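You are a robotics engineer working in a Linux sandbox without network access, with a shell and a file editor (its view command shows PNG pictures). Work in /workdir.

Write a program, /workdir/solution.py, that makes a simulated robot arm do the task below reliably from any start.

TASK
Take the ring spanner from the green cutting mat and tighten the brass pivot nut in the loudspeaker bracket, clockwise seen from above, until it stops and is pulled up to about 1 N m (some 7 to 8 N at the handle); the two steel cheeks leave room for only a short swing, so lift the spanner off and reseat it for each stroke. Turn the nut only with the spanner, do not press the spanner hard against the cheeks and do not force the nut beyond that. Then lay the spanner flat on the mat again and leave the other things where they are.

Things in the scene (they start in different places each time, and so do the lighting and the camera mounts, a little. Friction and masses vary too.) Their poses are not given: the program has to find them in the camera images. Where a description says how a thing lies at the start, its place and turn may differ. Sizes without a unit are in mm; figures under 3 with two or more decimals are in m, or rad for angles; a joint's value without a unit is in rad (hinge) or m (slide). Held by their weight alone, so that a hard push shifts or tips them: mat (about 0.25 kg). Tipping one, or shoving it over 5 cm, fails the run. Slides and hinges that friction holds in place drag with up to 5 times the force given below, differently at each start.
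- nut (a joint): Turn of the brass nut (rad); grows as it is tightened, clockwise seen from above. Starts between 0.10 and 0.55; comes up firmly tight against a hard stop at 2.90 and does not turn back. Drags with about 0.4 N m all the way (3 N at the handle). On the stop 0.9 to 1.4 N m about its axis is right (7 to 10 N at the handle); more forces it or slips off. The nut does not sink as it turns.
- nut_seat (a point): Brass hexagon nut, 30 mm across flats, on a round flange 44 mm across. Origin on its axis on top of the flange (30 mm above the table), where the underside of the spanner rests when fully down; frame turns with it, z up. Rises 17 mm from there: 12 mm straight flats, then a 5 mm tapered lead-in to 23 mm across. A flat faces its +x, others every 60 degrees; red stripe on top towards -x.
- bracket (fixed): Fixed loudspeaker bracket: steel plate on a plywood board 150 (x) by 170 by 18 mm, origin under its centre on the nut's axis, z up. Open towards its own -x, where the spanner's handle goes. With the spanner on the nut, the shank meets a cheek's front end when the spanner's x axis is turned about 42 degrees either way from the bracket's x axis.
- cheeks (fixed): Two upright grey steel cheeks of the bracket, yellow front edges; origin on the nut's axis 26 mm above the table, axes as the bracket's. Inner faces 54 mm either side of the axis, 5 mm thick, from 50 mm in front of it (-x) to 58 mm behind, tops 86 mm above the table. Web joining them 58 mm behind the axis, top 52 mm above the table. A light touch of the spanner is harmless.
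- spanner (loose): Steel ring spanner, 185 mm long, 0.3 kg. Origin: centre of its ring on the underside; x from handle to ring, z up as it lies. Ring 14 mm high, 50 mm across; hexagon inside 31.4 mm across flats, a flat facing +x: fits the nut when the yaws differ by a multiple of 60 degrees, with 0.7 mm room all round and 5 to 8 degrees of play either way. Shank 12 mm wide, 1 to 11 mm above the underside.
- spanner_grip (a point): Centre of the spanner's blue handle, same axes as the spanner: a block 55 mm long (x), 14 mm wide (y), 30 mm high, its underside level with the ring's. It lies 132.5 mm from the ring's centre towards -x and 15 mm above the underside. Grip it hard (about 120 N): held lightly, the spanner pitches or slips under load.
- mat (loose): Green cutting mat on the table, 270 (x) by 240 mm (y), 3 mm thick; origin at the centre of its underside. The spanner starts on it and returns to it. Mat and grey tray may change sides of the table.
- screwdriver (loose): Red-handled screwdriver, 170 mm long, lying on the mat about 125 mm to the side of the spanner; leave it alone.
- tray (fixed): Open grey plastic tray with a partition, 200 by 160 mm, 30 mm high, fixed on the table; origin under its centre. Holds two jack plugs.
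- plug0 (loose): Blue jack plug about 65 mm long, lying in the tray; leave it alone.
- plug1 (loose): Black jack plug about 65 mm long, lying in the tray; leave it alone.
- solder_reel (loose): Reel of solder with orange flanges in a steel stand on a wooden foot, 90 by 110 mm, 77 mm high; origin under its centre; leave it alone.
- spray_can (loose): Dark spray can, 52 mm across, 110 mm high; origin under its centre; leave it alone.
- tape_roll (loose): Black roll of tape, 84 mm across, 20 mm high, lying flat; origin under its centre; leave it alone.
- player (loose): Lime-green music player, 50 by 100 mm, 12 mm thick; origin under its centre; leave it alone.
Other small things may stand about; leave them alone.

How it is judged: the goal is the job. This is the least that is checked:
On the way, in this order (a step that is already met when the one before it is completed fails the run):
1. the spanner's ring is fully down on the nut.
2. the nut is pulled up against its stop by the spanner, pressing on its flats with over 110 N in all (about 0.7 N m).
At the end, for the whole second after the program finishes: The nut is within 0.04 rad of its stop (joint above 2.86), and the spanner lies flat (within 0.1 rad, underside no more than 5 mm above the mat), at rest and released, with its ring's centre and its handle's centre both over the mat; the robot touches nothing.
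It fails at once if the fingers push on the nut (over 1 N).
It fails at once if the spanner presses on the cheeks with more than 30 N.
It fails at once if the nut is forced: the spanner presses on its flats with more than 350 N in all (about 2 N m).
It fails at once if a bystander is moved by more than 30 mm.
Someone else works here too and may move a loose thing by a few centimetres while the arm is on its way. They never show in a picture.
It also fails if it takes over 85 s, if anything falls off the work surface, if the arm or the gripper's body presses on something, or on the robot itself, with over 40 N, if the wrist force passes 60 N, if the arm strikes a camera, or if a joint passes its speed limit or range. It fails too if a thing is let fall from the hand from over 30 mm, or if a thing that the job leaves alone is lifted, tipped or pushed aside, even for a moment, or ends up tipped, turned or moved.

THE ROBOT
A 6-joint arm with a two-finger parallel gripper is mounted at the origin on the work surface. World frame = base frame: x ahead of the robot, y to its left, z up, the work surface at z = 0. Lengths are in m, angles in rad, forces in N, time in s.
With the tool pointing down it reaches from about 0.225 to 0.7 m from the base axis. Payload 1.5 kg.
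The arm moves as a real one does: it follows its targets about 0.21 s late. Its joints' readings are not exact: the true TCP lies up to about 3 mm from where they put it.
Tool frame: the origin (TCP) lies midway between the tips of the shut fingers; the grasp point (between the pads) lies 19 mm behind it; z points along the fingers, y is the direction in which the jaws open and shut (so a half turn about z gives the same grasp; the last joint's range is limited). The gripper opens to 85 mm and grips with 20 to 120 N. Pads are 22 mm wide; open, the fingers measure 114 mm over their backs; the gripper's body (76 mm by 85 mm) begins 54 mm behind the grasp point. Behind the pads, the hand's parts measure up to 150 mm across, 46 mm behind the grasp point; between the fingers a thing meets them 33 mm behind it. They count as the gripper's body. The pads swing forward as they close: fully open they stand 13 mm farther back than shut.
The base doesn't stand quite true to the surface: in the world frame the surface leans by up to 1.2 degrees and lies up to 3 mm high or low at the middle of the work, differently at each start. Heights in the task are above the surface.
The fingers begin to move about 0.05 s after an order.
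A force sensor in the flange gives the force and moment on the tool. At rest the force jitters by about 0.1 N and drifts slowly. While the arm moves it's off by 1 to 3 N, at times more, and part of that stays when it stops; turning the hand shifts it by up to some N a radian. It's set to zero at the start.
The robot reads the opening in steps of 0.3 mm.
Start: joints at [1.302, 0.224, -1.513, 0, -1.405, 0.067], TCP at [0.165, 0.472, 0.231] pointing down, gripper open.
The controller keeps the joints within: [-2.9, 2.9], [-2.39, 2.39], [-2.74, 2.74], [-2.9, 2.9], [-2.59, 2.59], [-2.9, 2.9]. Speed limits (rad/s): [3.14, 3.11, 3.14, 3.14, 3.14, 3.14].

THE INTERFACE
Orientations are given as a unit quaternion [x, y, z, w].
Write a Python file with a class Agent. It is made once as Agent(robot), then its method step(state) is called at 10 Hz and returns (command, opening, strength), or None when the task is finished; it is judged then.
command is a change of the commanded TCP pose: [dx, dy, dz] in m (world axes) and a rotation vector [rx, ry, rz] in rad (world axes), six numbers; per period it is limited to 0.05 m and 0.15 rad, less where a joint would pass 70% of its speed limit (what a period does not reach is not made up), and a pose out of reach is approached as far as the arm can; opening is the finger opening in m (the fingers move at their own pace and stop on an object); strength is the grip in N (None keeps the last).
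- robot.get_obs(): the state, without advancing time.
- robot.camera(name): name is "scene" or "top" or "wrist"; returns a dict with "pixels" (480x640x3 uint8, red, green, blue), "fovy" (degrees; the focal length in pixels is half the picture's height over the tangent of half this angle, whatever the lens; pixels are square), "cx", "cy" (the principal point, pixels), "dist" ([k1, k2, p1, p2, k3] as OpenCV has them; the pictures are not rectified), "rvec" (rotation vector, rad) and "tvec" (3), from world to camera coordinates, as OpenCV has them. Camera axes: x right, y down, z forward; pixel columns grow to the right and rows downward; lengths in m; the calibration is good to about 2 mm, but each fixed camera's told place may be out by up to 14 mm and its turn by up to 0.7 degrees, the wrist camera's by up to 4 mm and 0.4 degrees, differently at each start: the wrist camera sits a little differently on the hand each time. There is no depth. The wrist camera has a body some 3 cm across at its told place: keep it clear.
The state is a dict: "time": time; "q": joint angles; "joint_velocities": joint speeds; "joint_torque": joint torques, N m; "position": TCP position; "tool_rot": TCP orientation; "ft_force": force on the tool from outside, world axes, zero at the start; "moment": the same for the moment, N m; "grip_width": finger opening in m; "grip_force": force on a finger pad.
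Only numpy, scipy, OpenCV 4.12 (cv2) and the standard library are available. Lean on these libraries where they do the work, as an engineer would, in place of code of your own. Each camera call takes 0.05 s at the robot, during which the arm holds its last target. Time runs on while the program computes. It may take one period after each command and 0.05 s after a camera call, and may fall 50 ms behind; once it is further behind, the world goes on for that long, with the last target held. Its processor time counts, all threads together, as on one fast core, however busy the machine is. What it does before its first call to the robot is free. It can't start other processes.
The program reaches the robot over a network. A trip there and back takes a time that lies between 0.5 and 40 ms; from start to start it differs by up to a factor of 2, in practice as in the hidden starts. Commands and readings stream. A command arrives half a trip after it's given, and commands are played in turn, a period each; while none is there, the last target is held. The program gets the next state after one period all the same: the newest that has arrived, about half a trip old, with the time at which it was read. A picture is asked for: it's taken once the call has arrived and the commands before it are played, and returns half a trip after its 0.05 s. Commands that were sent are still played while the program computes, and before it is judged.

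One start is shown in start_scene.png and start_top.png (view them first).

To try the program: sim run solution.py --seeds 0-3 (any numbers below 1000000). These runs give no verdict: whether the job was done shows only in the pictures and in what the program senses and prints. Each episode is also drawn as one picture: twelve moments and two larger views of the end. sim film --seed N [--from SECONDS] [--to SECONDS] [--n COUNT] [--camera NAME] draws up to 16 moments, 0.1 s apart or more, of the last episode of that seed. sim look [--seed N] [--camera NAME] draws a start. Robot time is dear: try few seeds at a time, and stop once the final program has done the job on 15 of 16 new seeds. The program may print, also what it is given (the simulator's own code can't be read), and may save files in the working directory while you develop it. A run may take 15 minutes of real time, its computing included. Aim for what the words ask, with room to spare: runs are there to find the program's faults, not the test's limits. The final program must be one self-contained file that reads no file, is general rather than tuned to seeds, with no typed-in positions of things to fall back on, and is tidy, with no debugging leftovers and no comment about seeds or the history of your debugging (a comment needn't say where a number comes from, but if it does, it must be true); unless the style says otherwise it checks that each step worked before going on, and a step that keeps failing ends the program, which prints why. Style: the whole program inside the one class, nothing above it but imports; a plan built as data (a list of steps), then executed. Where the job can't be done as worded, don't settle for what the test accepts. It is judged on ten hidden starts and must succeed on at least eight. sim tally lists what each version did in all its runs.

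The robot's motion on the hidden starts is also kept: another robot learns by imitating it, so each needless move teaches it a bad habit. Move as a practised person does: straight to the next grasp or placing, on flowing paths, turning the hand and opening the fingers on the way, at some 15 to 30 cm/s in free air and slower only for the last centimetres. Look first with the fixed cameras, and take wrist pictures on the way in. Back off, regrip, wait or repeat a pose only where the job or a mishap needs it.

View /workdir/start_scene.png

View /workdir/start_top.png

```bash
cd /workdir; ls -la; sim --help; sim run --help; sim look --help; sim film --help; nproc; python3 --version
```

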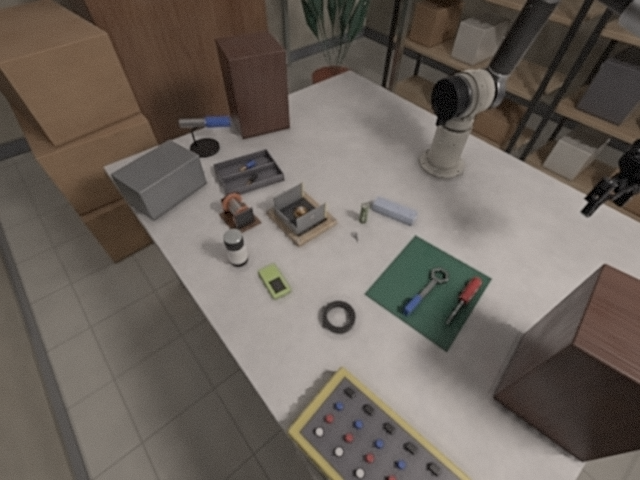

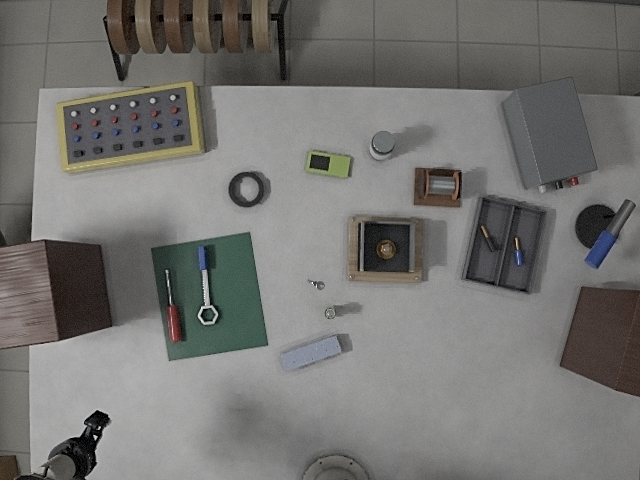

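```text
total 860
drwxr-xr-x  3 agent agent   4096 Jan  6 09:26 .
drwxr-xr-x 23 root  root    4096 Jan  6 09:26 ..
drwxr-xr-x  2 agent agent   4096 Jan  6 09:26 pics
-rw-r--r--  1 agent agent 434841 Jan  1  1970 start_scene.png
-rw-r--r--  1 agent agent 427557 Jan  1  1970 start_top.png
usage: sim [-h] {run,look,film,tally} ...

positional arguments:
  {run,look,film,tally}

options:
  -h, --help            show this help message and exit
usage: sim run [-h] [--seeds SEEDS] [--film] program

positional arguments:
  program

options:
  -h, --help     show this help message and exit
  --seeds SEEDS
  --film
usage: sim look [-h] [--seed SEED] [--camera CAMERA]

options:
  -h, --help       show this help message and exit
  --seed SEED
  --camera CAMERA
usage: sim film [-h] [--seed SEED] [--from START] [--to STOP] [--n N]
                [--camera CAMERA]

options:
  -h, --help       show this help message and exit
  --seed SEED
  --from START
  --to STOP
  --n N
  --camera CAMERA
4
Python 3.13.15
```

```bash
cd /workdir; mkdir -p data; cat > probe.py <<'E'
import numpy as np, cv2, pickle, time, os
class Agent:
    def __init__(s, robot):
        s.r=robot
    def step(s, st):
        d={'st':st}
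        for c in ('top','scene','wrist'):
            d[c]=s.r.camera(c)
        n=len(os.listdir('data'))
        pickle.dump(d,open('data/p%d_%d.pkl'%(n,os.getpid()),'wb'))
        print(st)
        for c in ('top','scene','wrist'):
            print(c,{k:v for k,v in d[c].items() if k!='pixels'})
        return None
E
time sim run probe.py --seeds 0-5; ls data pics
```

```text
seed 0: ran (1.49 s)
  peaks (forces smoothed over 0.04 s; joint_speed as a share of its limit): {'wrist_N': 0.02, 'joint_speed': 0.0}
  printed:
    {'time': 0.0, 'q': array([ 1.30159536e+00,  2.24363961e-01, -1.51385983e+00,  1.15525362e-04,
           -1.40459609e+00,  6.65843132e-02]), 'joint_velocities': array([ 3.99976718e-04, -4.72822801e-04, -1.30674016e-03,  1.26066294e-04,
           -1.01567503e-03, -6.77247857e-05]), 'joint_torque': array([-2.55987413e-02, -2.55542811e+01,  1.26420187e+01, -5.87897391e-01,
           -2.23779893e-02,  3.24979718e-03]), 'position': array([0.16468226, 0.47182114, 0.23071863]), 'tool_rot': array([ 8.15330701e-01,  5.78995223e-01, -5.11546248e-04,  3.43641045e-04]), 'ft_force': array([0., 0., 0.]), 'moment': array([-5.06505935e-05, -7.12670032e-04,  4.31101514e-04]), 'grip_force': 0.0, 'grip_width': 0.085362}
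    top {'fovy': 42.17004945653476, 'cx': 327.4586812385247, 'cy': 236.8196571798868, 'dist': array([-0.15039827,  0.        ,  0.        ,  0.        ,  0.        ]), 'rvec': array([ 2.17029121, -2.19949606,  0.05753429]), 'tvec': array([0.00741214, 0.60648205, 1.40004288])}
    scene {'fovy': 69.72077176767004, 'cx': 317.9094554614047, 'cy': 237.815154944315, 'dist': array([0.02040962, 0.        , 0.        , 0.        , 0.        ]), 'rvec': array([ 0.96068378,  2.60317567, -0.85067152]), 'tvec': array([ 0.42890212, -0.2793983 ,  1.27787537])}
    wrist {'fovy': 52.272583916534174, 'cx': 316.5649393979025, 'cy': 240.7538099835399, 'dist': array([-0.13732678,  0.        ,  0.        ,  0.        ,  0.        ]), 'rvec': array([-2.79119034,  0.47201334,  0.07590262]), 'tvec': array([-0.01880842,  0.43495782,  0.53200012])}
seed 1: ran (1.48 s)
  peaks (forces smoothed over 0.04 s; joint_speed as a share of its limit): {'wrist_N': 0.02, 'joint_speed': 0.0}
  printed:
    {'time': 0.0, 'q': array([ 1.30161773e+00,  2.24361859e-01, -1.51387392e+00,  1.13336977e-04,
           -1.40460031e+00,  6.66035961e-02]), 'joint_velocities': array([-5.60106465e-05,  4.11749464e-05, -1.15123602e-03,  2.24115908e-05,
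            1.10973949e-03,  8.38195096e-04]), 'joint_torque': array([-3.05166030e-01, -2.51328039e+01,  1.70223820e+01, -6.12639741e-01,
            1.76874148e-02,  7.50147757e-03]), 'position': array([0.1646706 , 0.47181833, 0.23071388]), 'tool_rot': array([ 8.15329696e-01,  5.78996630e-01, -5.17132763e-04,  3.49605589e-04]), 'ft_force': array([0., 0., 0.]), 'moment': array([0.00826025, 0.00550652, 0.00311255]), 'grip_force': 0.0, 'grip_width': 0.085362}
    top {'fovy': 42.17004945653476, 'cx': 327.4586812385247, 'cy': 236.8196571798868, 'dist': array([-0.15039827,  0.        ,  0.        ,  0.        ,  0.        ]), 'rvec': array([ 2.16829097, -2.21252035,  0.05353873]), 'tvec': array([0.03716535, 0.592335  , 1.4180799 ])}
    scene {'fovy': 69.72077176767004, 'cx': 317.9094554614047, 'cy': 237.815154944315, 'dist': array([0.02040962, 0.        , 0.        , 0.        , 0.        ]), 'rvec': array([ 0.99927996,  2.56667513, -0.86847389]), 'tvec': array([ 0.41823831, -0.30895151,  1.24698511])}
    wrist {'fovy': 52.272583916534174, 'cx': 316.5649393979025, 'cy': 240.7538099835399, 'dist': array([-0.13732678,  0.        ,  0.        ,  0.        ,  0.        ]), 'rvec': array([-2.79119261,  0.47199261,  0.07590645]), 'tvec': array([-0.01879845,  0.4349538 ,  0.53200341])}
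seed 2: ran (1.49 s)
  peaks (forces smoothed over 0.04 s; joint_speed as a share of its limit): {'wrist_N': 0.02, 'joint_speed': 0.0}
  printed:
    {'time': 0.0, 'q': array([ 1.30160940e+00,  2.24372862e-01, -1.51386412e+00,  1.13657540e-04,
           -1.40460077e+00,  6.66092821e-02]), 'joint_velocities': array([-3.20751003e-04, -1.07626670e-05, -5.26614304e-05,  6.30235451e-04,
            2.29296233e-03, -1.06993173e-03]), 'joint_torque': array([ 4.16142058e-02, -2.56690806e+01,  1.69046171e+01, -5.81727555e-01,
           -2.89480324e-02, -5.79865746e-03]), 'position': array([0.1646753 , 0.47182009, 0.23071248]), 'tool_rot': array([ 8.15333770e-01,  5.78990891e-01, -5.17883688e-04,  3.50012946e-04]), 'ft_force': array([0., 0., 0.]), 'moment': array([-0.0001268 ,  0.00120003,  0.00090494]), 'grip_force': 0.0, 'grip_width': 0.085362}
    top {'fovy': 42.17004945653476, 'cx': 327.4586812385247, 'cy': 236.8196571798868, 'dist': array([-0.15039827,  0.        ,  0.        ,  0.        ,  0.        ]), 'rvec': array([ 2.20001214, -2.17053551,  0.08799934]), 'tvec': array([-0.0063175 ,  0.61203655,  1.4186637 ])}
    scene {'fovy': 69.72077176767004, 'cx': 317.9094554614047, 'cy': 237.815154944315, 'dist': array([0.02040962, 0.        , 0.        , 0.        , 0.        ]), 'rvec': array([ 0.98704433,  2.60220898, -0.87962004]), 'tvec': array([ 0.44445556, -0.30301061,  1.26669246])}
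    wrist {'fovy': 52.272583916534174, 'cx': 316.5649393979025, 'cy': 240.7538099835399, 'dist': array([-0.13732678,  0.        ,  0.        ,  0.        ,  0.        ]), 'rvec': array([-2.79118973,  0.47201821,  0.07590138]), 'tvec': array([-0.01879589,  0.43495386,  0.53200202])}
seed 3: ran (1.49 s)
  peaks (forces smoothed over 0.04 s; joint_speed as a share of its limit): {'wrist_N': 0.03, 'joint_speed': 0.0}
  printed:
    {'time': 0.0, 'q': array([ 1.30158537e+00,  2.24369573e-01, -1.51387257e+00,  1.06216380e-04,
           -1.40458441e+00,  6.65997911e-02]), 'joint_velocities': array([-0.00081855,  0.00045073,  0.00051401,  0.00032387, -0.00060405,
           -0.00126074]), 'joint_torque': array([ 3.52602150e-01, -2.55838469e+01,  1.69220392e+01, -5.37684744e-01,
           -1.81551082e-02, -1.16115022e-03]), 'position': array([0.16468935, 0.47181746, 0.23071091]), 'tool_rot': array([ 8.15337623e-01,  5.78985472e-01, -5.11227866e-04,  3.49306247e-04]), 'ft_force': array([0., 0., 0.]), 'moment': array([-0.00650284,  0.00101852,  0.00495728]), 'grip_force': 0.0, 'grip_width': 0.085362}
    top {'fovy': 42.17004945653476, 'cx': 327.4586812385247, 'cy': 236.8196571798868, 'dist': array([-0.15039827,  0.        ,  0.        ,  0.        ,  0.        ]), 'rvec': array([ 2.21112647, -2.15958721,  0.05953034]), 'tvec': array([0.00329587, 0.58205172, 1.42294238])}
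    scene {'fovy': 69.72077176767004, 'cx': 317.9094554614047, 'cy': 237.815154944315, 'dist': array([0.02040962, 0.        , 0.        , 0.        , 0.        ]), 'rvec': array([ 1.00295522,  2.61434024, -0.87784664]), 'tvec': array([ 0.44988258, -0.30800532,  1.25370833])}
    wrist {'fovy': 52.272583916534174, 'cx': 316.5649393979025, 'cy': 240.7538099835399, 'dist': array([-0.13732678,  0.        ,  0.        ,  0.        ,  0.        ]), 'rvec': array([-2.79118551,  0.47204224,  0.0758957 ]), 'tvec': array([-0.01880966,  0.43495853,  0.53200096])}
seed 4: ran (1.48 s)
  peaks (forces smoothed over 0.04 s; joint_speed as a share of its limit): {'wrist_N': 0.02, 'joint_speed': 0.0}
  printed:
    {'time': 0.0, 'q': array([ 1.30161448e+00,  2.24361580e-01, -1.51387181e+00,  1.22816764e-04,
           -1.40459888e+00,  6.65992152e-02]), 'joint_velocities': array([ 1.90822636e-04,  1.68632080e-04, -4.46040576e-05, -1.72421852e-04,
           -1.14013398e-03,  6.46284300e-04]), 'joint_torque': array([-2.14486881e-01, -2.51190446e+01,  1.27109850e+01, -6.00484437e-01,
            5.38033308e-03, -4.39725609e-03]), 'position': array([0.16466967, 0.47181969, 0.23071447]), 'tool_rot': array([ 8.15329825e-01,  5.78996449e-01, -5.18611362e-04,  3.44777068e-04]), 'ft_force': array([0., 0., 0.]), 'moment': array([ 0.00115355, -0.00215753,  0.01009617]), 'grip_force': 0.0, 'grip_width': 0.085362}
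    top {'fovy': 42.17004945653476, 'cx': 327.4586812385247, 'cy': 236.8196571798868, 'dist': array([-0.15039827,  0.        ,  0.        ,  0.        ,  0.        ]), 'rvec': array([ 2.19156163, -2.17776403,  0.05708652]), 'tvec': array([0.01765615, 0.59946633, 1.41649666])}
    scene {'fovy': 69.72077176767004, 'cx': 317.9094554614047, 'cy': 237.815154944315, 'dist': array([0.02040962, 0.        , 0.        , 0.        , 0.        ]), 'rvec': array([ 1.00678546,  2.54872056, -0.91234752]), 'tvec': array([ 0.39850609, -0.28159443,  1.30247426])}
    wrist {'fovy': 52.272583916534174, 'cx': 316.5649393979025, 'cy': 240.7538099835399, 'dist': array([-0.13732678,  0.        ,  0.        ,  0.        ,  0.        ]), 'rvec': array([-2.79119125,  0.4719995 ,  0.07590462]), 'tvec': array([-0.01879856,  0.43495464,  0.5320038 ])}
seed 5: ran (1.49 s)
  peaks (forces smoothed over 0.04 s; joint_speed as a share of its limit): {'wrist_N': 0.01, 'joint_speed': 0.0}
  printed:
    {'time': 0.0, 'q': array([ 1.30160694e+00,  2.24366374e-01, -1.51386761e+00,  1.03253238e-04,
           -1.40458915e+00,  6.65902032e-02]), 'joint_velocities': array([ 3.98029006e-05,  8.56027209e-04, -9.69916811e-04, -8.56268909e-04,
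            4.67591006e-04, -2.43686796e-04]), 'joint_torque': array([-3.67146632e-02, -2.57473472e+01,  1.68813186e+01, -5.83717604e-01,
           -4.26068864e-02,  3.73644361e-03]), 'position': array([0.16468019, 0.4718213 , 0.23071472]), 'tool_rot': array([ 8.15328463e-01,  5.78998373e-01, -5.08974825e-04,  3.49358862e-04]), 'ft_force': array([0., 0., 0.]), 'moment': array([-0.00971646, -0.00341739, -0.00082895]), 'grip_force': 0.0, 'grip_width': 0.085362}
    top {'fovy': 42.17004945653476, 'cx': 327.4586812385247, 'cy': 236.8196571798868, 'dist': array([-0.15039827,  0.        ,  0.        ,  0.        ,  0.        ]), 'rvec': array([ 2.16599129, -2.2134355 ,  0.06355647]), 'tvec': array([0.01498597, 0.58990864, 1.40348881])}
    scene {'fovy': 69.72077176767004, 'cx': 317.9094554614047, 'cy': 237.815154944315, 'dist': array([0.02040962, 0.        , 0.        , 0.        , 0.        ]), 'rvec': array([ 0.91218843,  2.62059896, -0.86355427]), 'tvec': array([ 0.47501353, -0.26487483,  1.25601851])}
    wrist {'fovy': 52.272583916534174, 'cx': 316.5649393979025, 'cy': 240.7538099835399, 'dist': array([-0.13732678,  0.        ,  0.        ,  0.        ,  0.        ]), 'rvec': array([-2.79119092,  0.47201249,  0.07590291]), 'tvec': array([-0.01879961,  0.43495443,  0.53200083])}
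6 run
data:
p0_884.pkl
p1_882.pkl
p2_880.pkl
p3_878.pkl
p4_1462.pkl
p5_1459.pkl

pics:

real	0m8.490s
user	0m0.026s
sys	0m0.009s
```

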